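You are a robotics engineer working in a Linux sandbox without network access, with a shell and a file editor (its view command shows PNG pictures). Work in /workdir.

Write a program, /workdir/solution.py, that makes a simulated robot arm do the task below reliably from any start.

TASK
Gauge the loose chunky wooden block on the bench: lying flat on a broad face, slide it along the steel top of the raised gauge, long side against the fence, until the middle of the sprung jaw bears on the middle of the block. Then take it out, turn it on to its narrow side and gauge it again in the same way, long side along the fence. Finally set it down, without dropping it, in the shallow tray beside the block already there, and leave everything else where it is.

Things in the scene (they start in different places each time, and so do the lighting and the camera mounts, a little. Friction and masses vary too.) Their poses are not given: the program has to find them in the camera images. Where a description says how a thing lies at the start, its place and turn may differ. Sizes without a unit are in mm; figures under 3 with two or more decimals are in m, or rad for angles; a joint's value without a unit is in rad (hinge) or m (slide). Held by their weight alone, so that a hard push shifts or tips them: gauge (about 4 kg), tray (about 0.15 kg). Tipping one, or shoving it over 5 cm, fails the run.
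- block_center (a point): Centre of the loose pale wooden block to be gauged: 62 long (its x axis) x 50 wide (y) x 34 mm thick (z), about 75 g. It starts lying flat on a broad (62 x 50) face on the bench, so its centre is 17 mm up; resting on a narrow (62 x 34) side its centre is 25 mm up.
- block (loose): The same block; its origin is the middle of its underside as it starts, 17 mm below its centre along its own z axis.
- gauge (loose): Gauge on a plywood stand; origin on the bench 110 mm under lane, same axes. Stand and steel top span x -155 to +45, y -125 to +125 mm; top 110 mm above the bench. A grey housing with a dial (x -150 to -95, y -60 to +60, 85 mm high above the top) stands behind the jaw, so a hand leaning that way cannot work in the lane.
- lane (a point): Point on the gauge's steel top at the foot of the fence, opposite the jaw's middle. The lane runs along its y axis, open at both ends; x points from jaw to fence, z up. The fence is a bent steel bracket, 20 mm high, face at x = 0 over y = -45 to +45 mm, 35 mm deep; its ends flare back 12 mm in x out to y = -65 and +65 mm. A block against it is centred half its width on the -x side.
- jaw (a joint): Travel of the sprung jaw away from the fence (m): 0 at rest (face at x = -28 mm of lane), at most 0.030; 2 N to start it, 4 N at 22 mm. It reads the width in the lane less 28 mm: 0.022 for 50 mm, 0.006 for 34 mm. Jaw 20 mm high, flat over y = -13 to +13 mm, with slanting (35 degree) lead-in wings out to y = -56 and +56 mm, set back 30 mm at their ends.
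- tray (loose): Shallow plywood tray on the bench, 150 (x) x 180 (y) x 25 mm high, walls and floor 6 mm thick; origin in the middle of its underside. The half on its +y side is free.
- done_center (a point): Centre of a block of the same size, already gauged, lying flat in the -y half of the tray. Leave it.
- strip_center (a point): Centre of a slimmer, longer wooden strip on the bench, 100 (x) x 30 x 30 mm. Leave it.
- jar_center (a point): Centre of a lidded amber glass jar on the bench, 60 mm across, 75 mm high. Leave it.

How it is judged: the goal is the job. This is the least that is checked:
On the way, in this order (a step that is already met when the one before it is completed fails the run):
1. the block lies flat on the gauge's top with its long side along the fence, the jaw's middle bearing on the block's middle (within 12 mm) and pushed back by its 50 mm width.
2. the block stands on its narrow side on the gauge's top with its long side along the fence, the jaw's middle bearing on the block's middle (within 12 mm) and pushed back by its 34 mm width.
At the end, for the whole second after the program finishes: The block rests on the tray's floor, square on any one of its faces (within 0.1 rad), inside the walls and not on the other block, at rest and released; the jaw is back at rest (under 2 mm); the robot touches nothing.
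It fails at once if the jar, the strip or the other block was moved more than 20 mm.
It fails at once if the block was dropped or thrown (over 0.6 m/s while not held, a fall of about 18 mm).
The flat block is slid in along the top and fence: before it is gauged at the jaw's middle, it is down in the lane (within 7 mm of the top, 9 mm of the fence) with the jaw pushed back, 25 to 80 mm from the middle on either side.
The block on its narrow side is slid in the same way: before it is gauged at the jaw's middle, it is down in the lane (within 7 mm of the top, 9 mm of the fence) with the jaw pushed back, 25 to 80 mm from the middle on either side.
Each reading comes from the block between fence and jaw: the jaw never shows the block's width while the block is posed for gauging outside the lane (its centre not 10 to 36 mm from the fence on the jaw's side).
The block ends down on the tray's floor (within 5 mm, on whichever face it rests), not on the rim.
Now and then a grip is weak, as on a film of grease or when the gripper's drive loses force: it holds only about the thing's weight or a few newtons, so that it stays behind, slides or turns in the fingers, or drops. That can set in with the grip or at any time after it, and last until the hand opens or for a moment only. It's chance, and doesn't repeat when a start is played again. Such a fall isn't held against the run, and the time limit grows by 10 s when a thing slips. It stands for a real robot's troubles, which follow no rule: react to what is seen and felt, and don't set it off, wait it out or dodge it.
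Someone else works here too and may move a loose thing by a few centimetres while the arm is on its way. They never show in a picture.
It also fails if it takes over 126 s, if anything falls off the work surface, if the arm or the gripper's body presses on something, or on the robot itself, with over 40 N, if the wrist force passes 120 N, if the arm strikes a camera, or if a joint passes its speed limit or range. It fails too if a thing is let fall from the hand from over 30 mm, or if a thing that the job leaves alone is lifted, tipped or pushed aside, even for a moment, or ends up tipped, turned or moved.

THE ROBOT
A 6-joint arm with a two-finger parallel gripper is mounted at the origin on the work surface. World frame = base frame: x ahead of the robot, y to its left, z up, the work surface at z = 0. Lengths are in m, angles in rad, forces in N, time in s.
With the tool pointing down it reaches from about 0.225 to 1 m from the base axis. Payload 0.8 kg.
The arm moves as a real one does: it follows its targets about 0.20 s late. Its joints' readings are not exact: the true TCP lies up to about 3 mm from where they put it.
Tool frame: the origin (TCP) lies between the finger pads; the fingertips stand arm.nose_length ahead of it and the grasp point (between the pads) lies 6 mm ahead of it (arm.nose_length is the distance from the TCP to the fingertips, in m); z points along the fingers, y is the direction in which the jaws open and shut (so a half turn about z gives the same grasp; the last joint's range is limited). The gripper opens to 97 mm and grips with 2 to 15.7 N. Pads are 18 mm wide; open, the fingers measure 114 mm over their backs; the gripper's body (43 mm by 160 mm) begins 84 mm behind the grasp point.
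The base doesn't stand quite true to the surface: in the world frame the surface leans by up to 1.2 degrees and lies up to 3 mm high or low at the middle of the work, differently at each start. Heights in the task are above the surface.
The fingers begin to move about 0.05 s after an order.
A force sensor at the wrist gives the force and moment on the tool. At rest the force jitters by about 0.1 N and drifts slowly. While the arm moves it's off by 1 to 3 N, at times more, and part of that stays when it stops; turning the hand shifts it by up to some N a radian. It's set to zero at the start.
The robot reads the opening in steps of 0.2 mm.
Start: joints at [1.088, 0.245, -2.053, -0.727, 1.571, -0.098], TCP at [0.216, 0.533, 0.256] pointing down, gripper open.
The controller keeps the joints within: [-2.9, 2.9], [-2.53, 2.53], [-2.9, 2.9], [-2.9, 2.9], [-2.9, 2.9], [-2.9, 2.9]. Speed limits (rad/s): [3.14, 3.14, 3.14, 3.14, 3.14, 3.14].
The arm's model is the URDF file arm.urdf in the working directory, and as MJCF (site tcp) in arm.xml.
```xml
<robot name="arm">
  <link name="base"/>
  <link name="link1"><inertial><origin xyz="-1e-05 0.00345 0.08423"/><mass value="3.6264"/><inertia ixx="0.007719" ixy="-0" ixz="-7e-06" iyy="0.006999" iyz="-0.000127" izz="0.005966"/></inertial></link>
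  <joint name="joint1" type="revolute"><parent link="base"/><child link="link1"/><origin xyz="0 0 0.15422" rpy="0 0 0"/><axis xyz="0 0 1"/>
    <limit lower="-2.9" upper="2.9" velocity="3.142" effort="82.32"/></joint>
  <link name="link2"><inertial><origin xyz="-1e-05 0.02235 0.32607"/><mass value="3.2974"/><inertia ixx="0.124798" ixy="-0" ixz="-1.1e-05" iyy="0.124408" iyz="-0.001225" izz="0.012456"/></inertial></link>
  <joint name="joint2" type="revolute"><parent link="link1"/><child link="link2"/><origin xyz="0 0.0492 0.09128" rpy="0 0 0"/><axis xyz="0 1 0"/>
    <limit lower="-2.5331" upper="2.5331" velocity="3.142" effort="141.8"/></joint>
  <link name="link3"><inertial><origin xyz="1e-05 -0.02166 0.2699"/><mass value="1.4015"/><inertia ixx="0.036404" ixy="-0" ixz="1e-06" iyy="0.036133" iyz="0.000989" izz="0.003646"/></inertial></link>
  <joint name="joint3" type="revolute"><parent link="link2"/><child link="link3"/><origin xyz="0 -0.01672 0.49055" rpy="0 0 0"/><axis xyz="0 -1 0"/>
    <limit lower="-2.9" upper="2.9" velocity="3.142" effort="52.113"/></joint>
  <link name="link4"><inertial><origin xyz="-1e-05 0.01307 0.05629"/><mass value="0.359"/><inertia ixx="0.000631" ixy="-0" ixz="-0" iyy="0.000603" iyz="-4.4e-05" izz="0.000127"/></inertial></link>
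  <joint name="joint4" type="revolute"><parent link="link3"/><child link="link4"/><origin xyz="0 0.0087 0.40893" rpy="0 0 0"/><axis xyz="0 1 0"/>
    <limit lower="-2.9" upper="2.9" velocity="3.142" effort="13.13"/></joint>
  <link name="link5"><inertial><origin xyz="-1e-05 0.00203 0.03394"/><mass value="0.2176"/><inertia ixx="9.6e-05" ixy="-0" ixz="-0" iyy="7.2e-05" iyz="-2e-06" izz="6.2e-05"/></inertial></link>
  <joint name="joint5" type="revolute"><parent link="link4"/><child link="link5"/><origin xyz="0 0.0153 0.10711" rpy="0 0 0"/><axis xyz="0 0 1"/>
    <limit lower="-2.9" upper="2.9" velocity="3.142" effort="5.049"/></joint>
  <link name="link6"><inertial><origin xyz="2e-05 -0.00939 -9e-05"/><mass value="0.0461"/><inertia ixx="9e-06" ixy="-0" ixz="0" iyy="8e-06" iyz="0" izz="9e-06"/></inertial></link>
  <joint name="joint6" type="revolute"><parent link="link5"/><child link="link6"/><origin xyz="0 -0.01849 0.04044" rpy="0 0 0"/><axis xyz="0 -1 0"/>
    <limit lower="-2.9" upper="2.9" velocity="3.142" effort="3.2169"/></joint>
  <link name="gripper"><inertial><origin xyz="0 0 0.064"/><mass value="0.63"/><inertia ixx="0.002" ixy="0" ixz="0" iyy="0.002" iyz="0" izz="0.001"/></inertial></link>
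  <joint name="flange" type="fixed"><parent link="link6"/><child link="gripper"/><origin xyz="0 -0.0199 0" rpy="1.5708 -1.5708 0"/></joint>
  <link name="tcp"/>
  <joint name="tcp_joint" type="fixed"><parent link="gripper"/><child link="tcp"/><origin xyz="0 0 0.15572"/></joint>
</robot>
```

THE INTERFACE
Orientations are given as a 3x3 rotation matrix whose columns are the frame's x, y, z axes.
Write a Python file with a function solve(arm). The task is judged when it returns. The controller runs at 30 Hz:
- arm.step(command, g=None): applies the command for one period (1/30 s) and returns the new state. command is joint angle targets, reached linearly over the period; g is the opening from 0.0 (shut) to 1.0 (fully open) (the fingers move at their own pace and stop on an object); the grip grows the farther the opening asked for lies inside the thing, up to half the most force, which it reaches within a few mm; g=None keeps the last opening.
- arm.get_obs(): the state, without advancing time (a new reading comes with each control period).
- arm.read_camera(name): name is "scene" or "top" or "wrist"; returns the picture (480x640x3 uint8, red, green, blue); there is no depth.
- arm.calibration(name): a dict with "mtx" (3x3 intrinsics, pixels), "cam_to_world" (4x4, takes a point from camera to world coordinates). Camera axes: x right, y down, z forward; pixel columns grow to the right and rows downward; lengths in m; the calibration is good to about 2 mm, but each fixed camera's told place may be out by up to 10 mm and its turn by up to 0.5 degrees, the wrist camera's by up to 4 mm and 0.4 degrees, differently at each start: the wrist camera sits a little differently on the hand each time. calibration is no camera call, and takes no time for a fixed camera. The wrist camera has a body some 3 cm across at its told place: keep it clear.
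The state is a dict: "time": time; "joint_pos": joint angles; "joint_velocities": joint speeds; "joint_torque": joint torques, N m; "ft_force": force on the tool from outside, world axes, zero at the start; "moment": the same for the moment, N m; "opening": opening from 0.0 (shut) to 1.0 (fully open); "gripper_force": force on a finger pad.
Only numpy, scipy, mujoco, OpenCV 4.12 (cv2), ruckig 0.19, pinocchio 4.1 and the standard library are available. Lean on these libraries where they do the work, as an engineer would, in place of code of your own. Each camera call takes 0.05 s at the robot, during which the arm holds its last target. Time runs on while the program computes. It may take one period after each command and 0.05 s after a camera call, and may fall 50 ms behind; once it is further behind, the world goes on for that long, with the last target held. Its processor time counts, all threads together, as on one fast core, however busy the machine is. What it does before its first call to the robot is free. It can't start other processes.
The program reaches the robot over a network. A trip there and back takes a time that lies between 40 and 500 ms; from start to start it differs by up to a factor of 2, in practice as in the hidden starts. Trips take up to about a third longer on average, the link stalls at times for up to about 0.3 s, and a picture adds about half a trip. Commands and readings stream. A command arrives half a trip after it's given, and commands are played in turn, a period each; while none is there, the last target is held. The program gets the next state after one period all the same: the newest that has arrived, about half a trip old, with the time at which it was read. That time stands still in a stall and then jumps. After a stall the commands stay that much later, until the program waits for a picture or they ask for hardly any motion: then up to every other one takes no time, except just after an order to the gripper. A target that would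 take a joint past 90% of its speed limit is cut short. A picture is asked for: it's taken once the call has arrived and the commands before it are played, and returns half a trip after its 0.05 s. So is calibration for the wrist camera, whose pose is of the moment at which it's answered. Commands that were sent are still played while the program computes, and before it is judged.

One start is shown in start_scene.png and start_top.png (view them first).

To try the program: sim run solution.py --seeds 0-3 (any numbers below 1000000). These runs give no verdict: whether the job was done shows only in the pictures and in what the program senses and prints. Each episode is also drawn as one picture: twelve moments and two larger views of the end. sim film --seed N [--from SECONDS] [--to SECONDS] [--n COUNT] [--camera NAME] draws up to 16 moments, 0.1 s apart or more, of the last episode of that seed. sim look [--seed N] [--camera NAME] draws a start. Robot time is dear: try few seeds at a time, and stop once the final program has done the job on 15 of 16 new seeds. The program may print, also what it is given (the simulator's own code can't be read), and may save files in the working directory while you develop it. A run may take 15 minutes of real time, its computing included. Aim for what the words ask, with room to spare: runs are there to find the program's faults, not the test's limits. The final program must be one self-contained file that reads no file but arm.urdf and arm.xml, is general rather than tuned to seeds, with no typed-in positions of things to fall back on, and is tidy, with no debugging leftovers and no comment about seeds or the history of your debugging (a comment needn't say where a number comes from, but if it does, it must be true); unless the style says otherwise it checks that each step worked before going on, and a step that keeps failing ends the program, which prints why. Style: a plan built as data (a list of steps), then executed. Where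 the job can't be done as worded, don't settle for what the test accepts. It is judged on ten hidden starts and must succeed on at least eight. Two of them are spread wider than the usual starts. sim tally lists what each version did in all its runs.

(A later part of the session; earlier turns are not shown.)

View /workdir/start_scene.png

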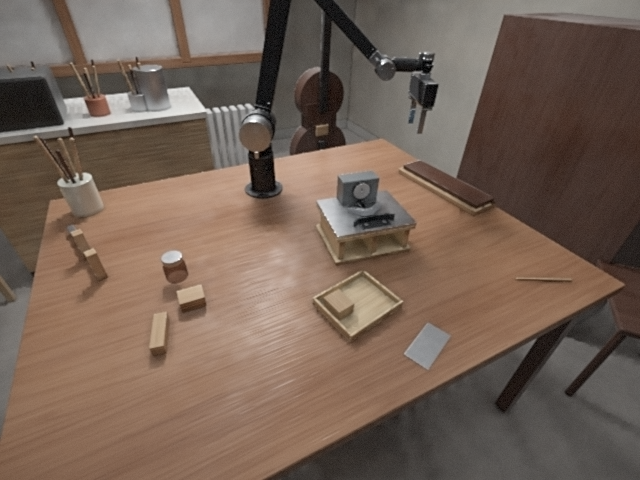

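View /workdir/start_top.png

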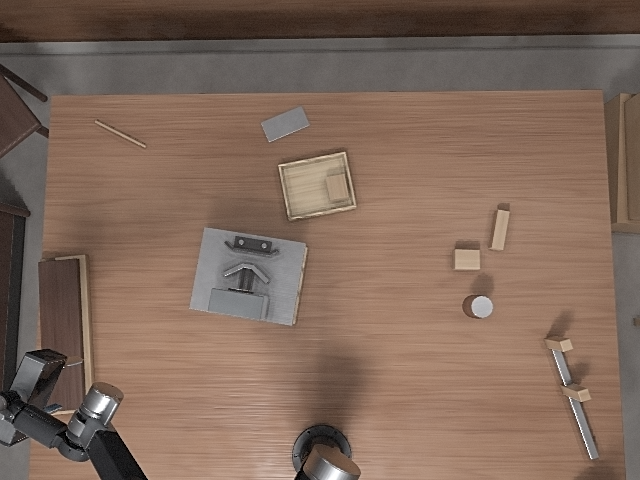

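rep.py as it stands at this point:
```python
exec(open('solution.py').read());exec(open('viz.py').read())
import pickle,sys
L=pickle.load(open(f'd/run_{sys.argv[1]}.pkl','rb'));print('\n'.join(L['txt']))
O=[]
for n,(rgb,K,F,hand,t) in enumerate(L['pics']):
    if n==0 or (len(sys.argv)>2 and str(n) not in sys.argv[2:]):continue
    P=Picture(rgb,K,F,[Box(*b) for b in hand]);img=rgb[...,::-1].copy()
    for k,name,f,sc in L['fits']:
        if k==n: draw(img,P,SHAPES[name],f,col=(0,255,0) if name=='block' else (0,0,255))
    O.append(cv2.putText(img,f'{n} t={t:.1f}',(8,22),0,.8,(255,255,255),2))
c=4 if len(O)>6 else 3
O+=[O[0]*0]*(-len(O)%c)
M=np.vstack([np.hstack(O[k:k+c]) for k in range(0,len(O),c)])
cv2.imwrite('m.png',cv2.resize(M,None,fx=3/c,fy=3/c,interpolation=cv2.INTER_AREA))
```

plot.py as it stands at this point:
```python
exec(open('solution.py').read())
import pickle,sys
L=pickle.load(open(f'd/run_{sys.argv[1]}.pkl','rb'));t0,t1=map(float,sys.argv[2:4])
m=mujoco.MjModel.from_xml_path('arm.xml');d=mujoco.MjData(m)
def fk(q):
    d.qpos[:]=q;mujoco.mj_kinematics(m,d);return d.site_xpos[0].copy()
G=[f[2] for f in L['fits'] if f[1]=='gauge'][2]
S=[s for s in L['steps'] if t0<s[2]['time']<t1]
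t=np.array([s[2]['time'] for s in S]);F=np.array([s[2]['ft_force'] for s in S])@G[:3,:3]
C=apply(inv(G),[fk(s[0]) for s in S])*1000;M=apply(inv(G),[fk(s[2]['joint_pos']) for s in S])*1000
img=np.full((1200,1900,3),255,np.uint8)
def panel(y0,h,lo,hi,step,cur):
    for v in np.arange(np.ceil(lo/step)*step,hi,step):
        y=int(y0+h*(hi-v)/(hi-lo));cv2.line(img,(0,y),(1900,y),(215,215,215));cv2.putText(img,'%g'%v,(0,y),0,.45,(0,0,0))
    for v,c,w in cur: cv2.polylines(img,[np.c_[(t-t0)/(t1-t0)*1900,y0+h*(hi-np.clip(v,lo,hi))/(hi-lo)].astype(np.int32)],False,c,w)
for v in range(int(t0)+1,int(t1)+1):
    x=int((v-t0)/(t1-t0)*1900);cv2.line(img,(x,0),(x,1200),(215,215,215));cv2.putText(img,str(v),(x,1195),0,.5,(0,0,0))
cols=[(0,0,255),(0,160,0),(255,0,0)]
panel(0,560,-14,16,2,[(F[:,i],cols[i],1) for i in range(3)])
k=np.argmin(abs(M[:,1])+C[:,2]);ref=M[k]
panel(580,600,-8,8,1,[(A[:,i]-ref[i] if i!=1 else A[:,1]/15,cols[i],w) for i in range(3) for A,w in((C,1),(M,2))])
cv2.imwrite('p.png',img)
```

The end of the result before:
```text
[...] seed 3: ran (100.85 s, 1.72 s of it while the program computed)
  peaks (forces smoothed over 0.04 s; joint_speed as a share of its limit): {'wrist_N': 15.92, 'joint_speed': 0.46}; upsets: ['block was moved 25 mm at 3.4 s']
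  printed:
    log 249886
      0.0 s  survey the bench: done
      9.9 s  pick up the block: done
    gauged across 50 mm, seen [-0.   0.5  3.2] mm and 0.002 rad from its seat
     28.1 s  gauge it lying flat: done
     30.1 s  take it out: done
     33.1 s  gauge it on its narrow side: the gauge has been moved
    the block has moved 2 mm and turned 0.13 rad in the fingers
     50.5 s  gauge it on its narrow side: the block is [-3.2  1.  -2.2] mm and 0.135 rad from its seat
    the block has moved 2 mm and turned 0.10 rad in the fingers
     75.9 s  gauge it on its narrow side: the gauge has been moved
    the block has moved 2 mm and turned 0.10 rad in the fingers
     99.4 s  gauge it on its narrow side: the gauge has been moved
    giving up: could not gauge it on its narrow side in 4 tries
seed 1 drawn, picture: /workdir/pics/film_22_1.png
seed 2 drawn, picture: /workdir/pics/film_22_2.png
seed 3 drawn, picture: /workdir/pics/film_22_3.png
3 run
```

```bash
cd /workdir; python rep.py 249886; cp m.png m0.png; python rep.py 156944; cp m.png m1.png;  python rep.py 256672; python plot.py 156944 30 52
```

View /workdir/m0.png

View /workdir/m1.png

View /workdir/p.png

```text
0.0 mount [ 0.6 -0.4  1.7] 0.78
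0.0 pic 1 block [615.  -50.   24.    0.    0.  170.9] 0.93
0.0 pic 1 block [578.8  73.9  22.2  -0.   -0.   -8.4] 0.74
0.0 pic 1 survey gauge [491.2 311.5 110.   -0.   -0.    2.3] 1.00
0.0 pic 1 survey tray [615.1   2.7   0.4   0.   -0.  -10.1] 1.00
0.0 pic 1 survey jar [ 592.6 -381.9    0.     0.    -0.   -84.4] 1.00
0.0 pic 1 survey strip [ 590.6 -226.7    0.     0.    -0.   -45.9] 1.00
0.0 pic 1 survey block [ 387.4 -439.8   17.1   -0.    -0.    33.9] 1.00
>>   0.0 s  survey the bench: done
0.0 grasp (array([ 382.6, -432.7,   27.8, -180. ,  -20. ,  -56.1]), np.float64(0.062), np.float64(20.0)) cpu 0.01
4.3 pic 2 block [ 376.1 -415.6   10.6   -0.     0.    30.1] 1.29
4.3 grasp (array([ 371.8, -408.2,   21.2,  180. ,  -20. ,  -59.9]), np.float64(0.062), np.float64(20.0)) cpu 0.01
6.9 pic 3 recheck [ 375.8 -415.9    7.5   -0.2    0.    30.4] 0.96
>>   9.9 s  pick up the block: done
13.6 pic 4 held [   2.6   -0.3   13.2 -159.8    3.8  -88.1] 0.87
13.6 pic 4 gauge [493.5 319.8 107.7   0.6  -1.    2.1] 0.70
15.4 pic 5 held [   2.5   -0.3   13.5 -160.2    3.8  -88.1] 0.88
15.4 pic 5 gauge [493.3 318.9 110.3   0.6  -1.    1.9] 0.73
19.7 touch [ 0.  0. -1.] True 6.0 mm
21.3 slide give [-1.3] press [5.8]
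23.9 touch [1. 0. 0.] True 2.7 mm
27.2 slide give [0.1 1.3] press [5.  1.4]
28.1 pic 6 held [   3.1   -0.    12.3 -160.2    3.6  -88.2] 0.77
>> gauged across 50 mm, seen [-0.   0.5  3.2] mm and 0.002 rad from its seat
28.1 pic 6 seat gauge [492.5 318.7 107.9   0.6  -1.    1.9] 0.72
>>  28.1 s  gauge it lying flat: done
>>  30.1 s  take it out: done
33.1 pic 7 held [   2.    -0.    13.5 -160.3    3.1  -88.2] 0.86
33.1 pic 7 gauge [460.6 319.9 109.4   0.6  -1.    1.9] 0.47
>>  33.1 s  gauge it on its narrow side: the gauge has been moved
37.0 pic 8 held [   2.8   -0.2   12.9 -160.1    3.4  -88.1] 0.83
37.0 pic 8 gauge [493.8 319.8 107.9   0.4  -1.1   2. ] 0.79
39.8 pic 9 held [   2.    -0.1   13.4 -160.     3.   -88.1] 0.88
39.8 pic 9 gauge [491.  317.5 104.5   0.1  -1.    2.6] 0.73
43.5 touch [ 0.  0. -1.] True 4.8 mm
45.1 slide give [-1.4] press [6.9]
46.3 touch [1. 0. 0.] True -0.4 mm
49.6 slide give [-0.3  1.6] press [5.2 1.5]
50.5 pic 10 held [   4.4    0.3   13.5 -167.     0.9  -88.3] 0.93
>> the block has moved 2 mm and turned 0.13 rad in the fingers
50.5 pic 10 seat gauge [493.  318.2 106.8   0.   -0.6   2. ] 0.50
>>  50.5 s  gauge it on its narrow side: the block is [-3.2  1.  -2.2] mm and 0.135 rad from its seat
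53.9 grasp (array([462.7, 317.9, 138.7, 179.6, -28. ,   4.2]), np.float64(0.062), np.float64(28.0)) cpu 0.01
55.1 pic 11 gauge [493.5 320.3 107.4  -0.3  -1.1   1.7] 0.70
55.1 pic 11 block [474.9 319.9 133.9  89.9   0.   92.1] 1.32
55.1 grasp (array([466.4, 319.6, 144.5, 180. , -20.1,   2.1]), np.float64(0.062), np.float64(20.0)) cpu 0.01
57.2 pic 12 recheck [474.4 319.5 131.1  89.8  -0.   92.1] 0.91
62.4 pic 13 held [  4.1   0.3  13.3 -70.4   0.  -89.9] 0.81
62.4 pic 13 gauge [493.9 319.6 107.9   0.3  -1.    1.9] 0.80
64.1 pic 14 held [  6.4   0.5  13.5 -76.1   0.4 -90.4] 0.88
>> the block has moved 2 mm and turned 0.10 rad in the fingers
64.1 pic 14 gauge [493.7 319.  106.4   0.3  -1.    1.9] 0.79
67.5 touch [ 0.  0. -1.] True 2.5 mm
69.1 slide give [0.] press [0.6]
71.7 touch [1. 0. 0.] True 3.4 mm
75.1 slide give [0.8 0.1] press [5.  2.7]
75.9 pic 15 held [  6.3   0.5  12.1 -78.7  -0.2 -90.9] 0.93
75.9 pic 15 seat gauge [494.5 318.7 106.1   0.3  -1.    1.9] 0.25
>>  75.9 s  gauge it on its narrow side: the gauge has been moved
77.7 grasp (array([467.1, 318.2, 143.7, 179.6, -23.5,   2.5]), np.float64(0.062), np.float64(24.0)) cpu 0.00
79.0 pic 16 gauge [491.4 358.7 107.4  -0.1  -0.6   7.5] 0.78
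79.0 pic 16 block [475.7 318.1 133.   90.   -0.   93.3] 1.31
79.0 grasp (array([ 467.1,  317.6,  143.6, -180. ,  -20. ,    3.3]), np.float64(0.062), np.float64(20.0)) cpu 0.01
81.2 pic 17 recheck [475.4 317.6 131.3  89.8  -0.1  93.5] 0.91
86.3 pic 18 held [  6.7   0.4  13.1 -75.5   1.5 -89.6] 0.87
>> the block has moved 2 mm and turned 0.10 rad in the fingers
86.3 pic 18 gauge [491.5 358.2 107.8   0.3  -1.2   7.5] 0.82
87.9 pic 19 held [  6.1  -0.4  12.9 -73.4   3.2 -88. ] 0.89
87.9 pic 19 gauge [491.8 357.6 106.4   0.3  -1.2   7.4] 0.73
91.1 touch [ 0.  0. -1.] True 2.2 mm
92.7 slide give [-0.7] press [0.2]
95.2 touch [1.  0.1 0. ] True 3.0 mm
98.5 slide give [ 1.6 -0. ] press [1.  3.9]
99.4 pic 20 held [  5.7  -0.5  12.6 -73.8   3.5 -88.7] 0.87
99.4 pic 20 seat gauge [492.1 356.2 108.1   0.3  -1.2   7.5] 0.24
>>  99.4 s  gauge it on its narrow side: the gauge has been moved
>> giving up: could not gauge it on its narrow side in 4 tries
0.0 mount [ 3.7 -0.7 -0.8] 0.74
0.0 pic 1 block [675.8 -54.5  23.5  -0.    0.  159.8] 0.86
0.0 pic 1 block [680.7  65.  -14.9  -0.   -0.  -11.2] 0.73
0.0 pic 1 survey gauge [566.7 338.9 110.9   0.   -0.  -11.8] 1.00
0.0 pic 1 survey tray [697.4  -9.4   0.4   0.   -0.  -12.5] 1.00
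0.0 pic 1 survey jar [ 452.1 -331.     0.    -0.    -0.   -16.9] 1.00
0.0 pic 1 survey strip [ 583.5 -226.9    0.1   -0.    -0.   -39.4] 1.00
0.0 pic 1 survey block [ 538.2 -309.9   16.8   -0.    -0.   -63.3] 1.00
>>   0.0 s  survey the bench: done
0.0 grasp (array([ 530.5, -313.7,   27.5,  180. ,  -20. ,   26.7]), np.float64(0.062), np.float64(20.0)) cpu 0.02
4.9 pic 2 jar [ 446.  -334.9   -5.6    0.1    0.   -16.9] 0.95
4.9 pic 2 strip [ 576.9 -236.9   22.3    0.1   -0.   -40.1] 0.77
4.9 pic 2 block [ 530.4 -309.8   14.9    0.     0.   114.8] 1.31
4.9 grasp (array([ 522.7, -313.4,   25.6,  180. ,  -20. ,   24.8]), np.float64(0.062), np.float64(20.0)) cpu 0.02
7.5 pic 3 block [ 545.4 -317.5    8.9    0.1   -0.1  114.5] 1.24
7.5 pic 3 recheck [ 545.4 -317.5    8.9    0.1   -0.1  114.5] 0.95
7.5 grasp (array([ 537.6, -321.1,   19.6, -179.9,  -19.9,   24.5]), np.float64(0.062), np.float64(20.0)) cpu 0.02
9.1 pic 4 recheck [ 546.5 -317.2   11.     0.3    0.   114.8] 0.94
>>  12.1 s  pick up the block: done
15.9 pic 5 held [   3.3    0.5   14.2 -159.9    0.3  -90.3] 0.78
15.9 pic 5 gauge [559.6 336.4 113.2   0.6   0.  -12.3] 0.79
17.7 pic 6 held [   3.2    0.5   14.3 -160.     0.6  -90.3] 0.93
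17.7 pic 6 gauge [559.8 335.4 112.7   0.6  -0.  -12.4] 0.74
21.8 touch [ 0.  0. -1.] True 4.6 mm
23.4 slide give [-1.] press [1.2]
25.7 touch [ 1.  -0.2  0. ] True 1.4 mm
29.9 slide give [0.9 1. ] press [1.  3.7]
30.9 pic 7 held [   3.7    0.7   13.  -159.5    0.8  -90.7] 0.83
>> gauged across 50 mm, seen [ 0.  -0.3  0.7] mm and 0.012 rad from its seat
30.9 pic 7 seat gauge [558.1 336.2 112.7   0.5  -0.  -12.4] 0.79
>>  30.9 s  gauge it lying flat: done
>>  32.9 s  take it out: done
35.8 pic 8 held [   2.6    0.2   15.3 -162.5    0.   -89.7] 0.93
35.8 pic 8 gauge [555.3 335.5 109.3   0.5   0.1 -11.7] 0.63
40.1 touch [ 0.  0. -1.] True 5.0 mm
41.7 slide give [-1.4] press [7.8]
43.7 touch [ 1.  -0.2  0. ] True -1.5 mm
49.3 slide give [0.  1.7] press [5.1 0.2]
50.3 pic 9 held [   3.6    0.5   13.6 -172.3   -0.5  -89.3] 0.97
>> the block has moved 2 mm and turned 0.17 rad in the fingers
50.3 pic 9 seat gauge [559.  334.9 111.2   0.1  -0.4 -12.3] 0.59
>>  50.3 s  gauge it on its narrow side: the block is [-2.3  0.   1.3] mm and 0.162 rad from its seat
53.7 grasp (array([ 530. ,  341.2,  146.4, -180. ,  -29.7,  -11.9]), np.float64(0.062), np.float64(30.0)) cpu 0.01
55.0 pic 10 gauge [559.4 336.3 113.2   1.    0.2 -12.3] 0.75
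55.0 pic 10 block [541.7 339.8 139.3  90.    0.   78. ] 1.28
55.0 grasp (array([533.3, 341.6, 149.9, 180. , -20. , -12. ]), np.float64(0.062), np.float64(20.0)) cpu 0.01
57.4 pic 11 recheck [541.  339.7 137.2  89.8   0.   77.9] 0.95
62.9 pic 12 held [  6.5   0.4  13.7 -76.4   0.5 -90.3] 0.84
>> the block has moved 2 mm and turned 0.11 rad in the fingers
62.9 pic 12 gauge [560.  336.1 113.2   0.7   0.  -12.3] 0.76
64.7 pic 13 held [  6.5   0.5  13.9 -76.5   0.6 -90.3] 0.90
64.7 pic 13 gauge [559.8 335.7 112.1   0.7   0.  -12.4] 0.68
68.1 touch [ 0.  0. -1.] True 2.8 mm
69.7 slide give [-0.1] press [0.3]
72.5 touch [ 1.  -0.2 -0. ] True 3.2 mm
78.1 slide give [2.5 0.5] press [-0.5  1.1]
79.2 pic 14 held [  5.7  -0.1  12.6 -79.4   1.5 -90. ] 0.90
79.2 pic 14 seat gauge [559.6 334.6 112.1   0.7   0.  -12.3] 0.22
>>  79.2 s  gauge it on its narrow side: the gauge has been moved
80.9 grasp (array([ 535.3,  340.8,  148.6, -178.2,  -22.8,  -13.1]), np.float64(0.062), np.float64(23.0)) cpu 0.01
82.4 pic 15 gauge [569.1 375.8 113.4   0.3   0.2  -6.5] 0.75
82.4 pic 15 block [544.  337.6 138.6  90.   -0.   78.4] 1.31
82.4 grasp (array([ 544. ,  337.6,  149.6, -180. ,   -0. ,  -11.6]), np.float64(0.062), np.float64(0.0)) cpu 0.03
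85.1 pic 16 recheck [542.9 337.8 135.6  89.6  -0.2  79.3] 0.77
90.8 pic 17 held [  0.2   0.4  14.3 -89.2  -0.  -89.6] 0.89
90.8 pic 17 gauge [569.3 375.2 113.3   0.6  -0.   -6.4] 0.74
92.6 pic 18 held [  1.4  -0.2  14.3 -91.9   2.1 -89.6] 0.91
92.6 pic 18 gauge [569.8 374.8 112.5   0.6  -0.   -6.4] 0.72
96.5 touch [ 0.  0. -1.] True 3.2 mm
98.1 slide give [-0.4] press [-0.4]
100.1 touch [ 1.  -0.1  0. ] True 1.4 mm
105.7 slide give [-2.5  1.1] press [5.1 0.7]
106.7 pic 19 held [  0.4  -0.1  13.9 -92.4   1.9 -89.8] 0.89
>> gauged across 34 mm, seen [-1.2 -4.5  0.1] mm and 0.004 rad from its seat
106.7 pic 19 seat gauge [568.1 375.3 113.    0.6  -0.2  -6.5] 0.70
>> 106.7 s  gauge it on its narrow side: done
>> 108.7 s  take it out again: done
111.6 pic 20 held [ -0.6   0.5  15.5 -92.5   1.2 -89.1] 0.60
111.6 pic 20 tray [693.8  -4.8  15.7   0.1  -0.2 -13.4] 0.79
111.6 pic 20 block [669.1 -55.6  20.6  -0.1  -0.  160.6] 0.99
111.6 pic 20 block [727.2  35.7  38.7  -0.    0.  167.6] 0.54
114.3 pic 21 held [ -0.    0.1  15.  -91.1   0.8 -88.8] 0.85
114.3 pic 21 tray [691.9  -7.8   6.1   0.1  -0.2 -13.3] 0.65
120.5 touch [-0. -0. -1.] False 15.0 mm
>> the block gave way in the fingers as it was set down
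123.5 pic 22 recheck [699.4  29.4  28.   90.2  -0.1 -12.7] 0.92
>> 123.5 s  set it down in the tray: the block is not resting in the tray
127.0 pic 23 tray [688.7 -12.3  -4.1   0.2  -0.2 -13.4] 0.89
127.0 pic 23 block [ 660.9   54.7   45.1   19.    90.  -174.1] 0.83
127.0 grasp (array([652.6,  56.7,  55.7, 180. , -20. , -13.1]), np.float64(0.05), np.float64(20.0)) cpu 0.02
128.8 pic 24 tray [690.4 -10.8   0.6   0.6  -0.4 -13.4] 0.88
128.8 pic 24 block [653.9  60.4  31.1 132.7  90.  -60.6] 0.86
128.8 grasp (array([653.9,  60.4,  42.1, 180. ,  -0. , -13.3]), np.float64(0.05), np.float64(0.0)) cpu 0.12
131.8 pic 25 block [677.2  58.   35.3 150.9  89.9  48. ] 0.83
131.8 pic 25 recheck [677.2  58.   35.3 150.9  89.9  48. ] 0.70
131.8 grasp (array([677.2,  58. ,  46.3, 180. ,  -0.1,  77.1]), np.float64(0.05), np.float64(0.0)) cpu 0.08
0.0 mount [0.2 3.4 4.1] 0.73
0.0 pic 1 block [ 645.4 -182.2   61.2   -0.     0.    -1.9] 0.83
0.0 pic 1 block [687.9 -72.7  23.    0.   -0.    0.3] 0.74
0.0 pic 1 survey gauge [681.  184.5 109.8  -0.    0.   12.6] 1.00
0.0 pic 1 survey tray [ 653.2 -137.4    0.2   -0.    -0.    -2.7] 1.00
0.0 pic 1 survey jar [ 388.2 -346.     0.     0.    -0.   -84.4] 1.00
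0.0 pic 1 survey strip [ 493.6 -103.5    0.    -0.    -0.   -40.1] 1.00
0.0 pic 1 survey block [ 595.6 -324.1   17.1    0.     0.    28.7] 1.00
>>   0.0 s  survey the bench: done
0.0 grasp (array([ 591.5, -316.6,   27.8,  180. ,  -20. ,  -61.3]), np.float64(0.062), np.float64(20.0)) cpu 0.01
4.6 pic 2 tray [ 665.7 -155.9   -6.7   -0.     0.1   -3.2] 0.96
4.6 pic 2 block [ 605.5 -342.7   13.5    0.     0.    29.6] 1.26
4.6 grasp (array([ 601.2, -335.2,   24.1,  180. ,  -20. ,  -60.4]), np.float64(0.062), np.float64(20.0)) cpu 0.02
7.1 pic 3 recheck [ 603.9 -341.2    9.     0.     0.1   29.6] 0.99
>>  10.1 s  pick up the block: done
13.5 pic 4 held [   4.5    1.    13.3 -160.     0.2  -90.1] 0.92
13.5 pic 4 gauge [692.1 171.6 101.4   0.6   0.9  12.7] 0.81
15.4 pic 5 held [   4.6    0.9   13.6 -160.4    0.2  -90.1] 0.93
15.4 pic 5 gauge [692.  170.9 100.7   0.6   0.8  12.6] 0.74
19.1 touch [-0.  0. -1.] True 4.1 mm
20.7 slide give [-1.1] press [7.4]
24.2 touch [ 1.   0.2 -0. ] True 2.9 mm
28.9 slide give [1.2 2.1] press [7.5 1.4]
29.9 pic 6 held [   4.9    1.2   12.  -160.6    0.2  -90.1] 0.95
>> gauged across 50 mm, seen [ 0.3 -0.7  1.6] mm and 0.006 rad from its seat
29.9 pic 6 seat gauge [691.4 170.9 101.4   0.5   0.9  12.5] 0.70
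>>  29.9 s  gauge it lying flat: done
>>  31.9 s  take it out: done
34.9 pic 7 held [   5.7    1.5   12.3 -166.8   -1.2  -89.9] 0.90
>> the block has moved 1 mm and turned 0.11 rad in the fingers
34.9 pic 7 gauge [687.2 170.6 103.2   0.3   0.7  13.1] 0.63
37.0 touch [-0.  0. -1.] True -1.5 mm
38.6 slide give [-1.] press [8.5]
39.3 touch [ 1.   0.2 -0. ] True -2.3 mm
44.6 slide give [0.2 2.2] press [6. 1.]
45.6 pic 8 held [   1.     1.2   14.8 -165.8    0.1  -88.7] 0.94
>> the block has moved 5 mm and turned 0.04 rad in the fingers
45.6 pic 8 seat gauge [691.  170.8 103.1   0.    0.8  12.7] 0.64
>>  45.6 s  gauge it on its narrow side: the block is [-7.  -0.1  7.9] mm and 0.034 rad from its seat
49.3 grasp (array([660. , 164. , 147.2, 179.6, -18.3,  11.1]), np.float64(0.062), np.float64(18.0)) cpu 0.01
50.7 pic 9 gauge [692.  170.6 101.2   1.6   1.2  12.7] 0.78
50.7 pic 9 block [676.5 167.  131.3  90.1   0.  102.6] 1.28
50.7 grasp (array([668.2, 165.2, 142. , 180. , -19.9,  12.6]), np.float64(0.062), np.float64(20.0)) cpu 0.01
52.9 pic 10 recheck [676.2 166.8 130.   90.2   0.1 102.4] 0.97
58.2 pic 11 held [  4.8   0.7  14.5 -74.4   2.6 -89.4] 0.93
>> the block has moved 2 mm and turned 0.09 rad in the fingers
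58.2 pic 11 gauge [692.4 171.1 101.3   0.7   0.9  12.6] 0.87
60.0 pic 12 held [  5.    0.7  14.5 -74.5   2.7 -89.3] 0.95
60.0 pic 12 gauge [692.2 170.9 100.9   0.7   0.9  12.5] 0.73
63.1 touch [-0.  0. -1.] True 2.6 mm
64.8 slide give [-0.9] press [8.9]
68.2 touch [ 1.   0.2 -0. ] True 4.0 mm
73.8 slide give [2.5 1.2] press [0.1 1. ]
74.8 pic 13 held [  4.2   0.5  14.1 -75.    2.9 -89.7] 0.91
74.8 pic 13 seat gauge [692.  171.  101.8   0.7   0.9  12.6] 0.22
>>  74.8 s  gauge it on its narrow side: the gauge has been moved
76.5 grasp (array([ 670.1,  160.1,  137.2, -179.7,  -19.3,   12.4]), np.float64(0.062), np.float64(19.0)) cpu 0.01
78.0 pic 14 gauge [679.1 218.4 100.3   1.2   1.   19.9] 0.80
78.0 pic 14 block [679.7 162.  127.2  90.    0.  104.5] 1.28
78.0 grasp (array([683.8, 163.1, 136.4, 179.9,  45. ,  14.4]), np.float64(0.062), np.float64(45.0)) cpu 0.03
81.6 pic 15 block [671.9 159.7 126.   92.1  -0.  103.8] 1.09
81.6 pic 15 recheck [671.9 159.7 126.   92.1  -0.  103.8] 0.84
81.6 grasp (array([ 676.4,  160.7,  135. , -179.9,   47.1,   13.8]), np.float64(0.062), np.float64(47.0)) cpu 0.06
83.0 pic 16 block [672.6 158.2 126.9  92.    0.1 104.4] 1.08
83.0 pic 16 recheck [672.6 158.2 126.9  92.    0.1 104.4] 0.82
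89.7 pic 17 held [   3.2    1.     7.7 -135.3    0.1  -89.9] 0.94
89.7 pic 17 gauge [679.5 217.9 100.9   0.9   0.9  19.8] 0.82
92.2 pic 18 held [   2.3    1.2   10.1 -134.9   -0.5  -89.7] 0.89
92.2 pic 18 gauge [673.1 216.2 100.    0.8   0.9  19.9] 0.58
94.8 touch [-0.  0. -1.] True 0.6 mm
96.4 slide give [-1.4] press [14.2]
98.6 touch [ 0.9  0.3 -0. ] True -1.6 mm
102.4 slide give [-0.3  1.1] press [5. 1.]
103.3 pic 19 held [  -0.9    1.5    9.4 -132.5   -1.4  -88.9] 0.88
>> gauged across 34 mm, seen [-4.8 -1.5  5.7] mm and 0.039 rad from its seat
103.3 pic 19 seat gauge [677.1 217.8 102.   -0.1   1.2  19.9] 0.53
>> 103.3 s  gauge it on its narrow side: done
>> 105.3 s  take it out again: done
108.2 pic 20 held [  -0.4    1.3    8.4 -132.4   -1.3  -89.1] 0.85
108.2 pic 20 tray [ 664.7 -153.1   -7.4   -0.2    0.3   -3. ] 0.88
108.2 pic 20 block [ 664.1 -214.3   11.5    0.1   -0.    -2.3] 0.85
108.2 pic 20 block [ 690.6 -118.5   15.1    0.     0.    89.6] 0.43
111.4 pic 21 held [  -0.6    1.3    8.  -132.5   -0.6  -89.4] 0.94
111.4 pic 21 tray [ 662.3 -147.1   -7.4   -0.2    0.3   -2.8] 0.74
114.6 touch [-0. -0. -1.] True 3.1 mm
117.4 pic 22 recheck [ 668.  -114.5   24.3   89.9    0.5   -2. ] 0.93
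>> 117.4 s  set it down in the tray: done
```

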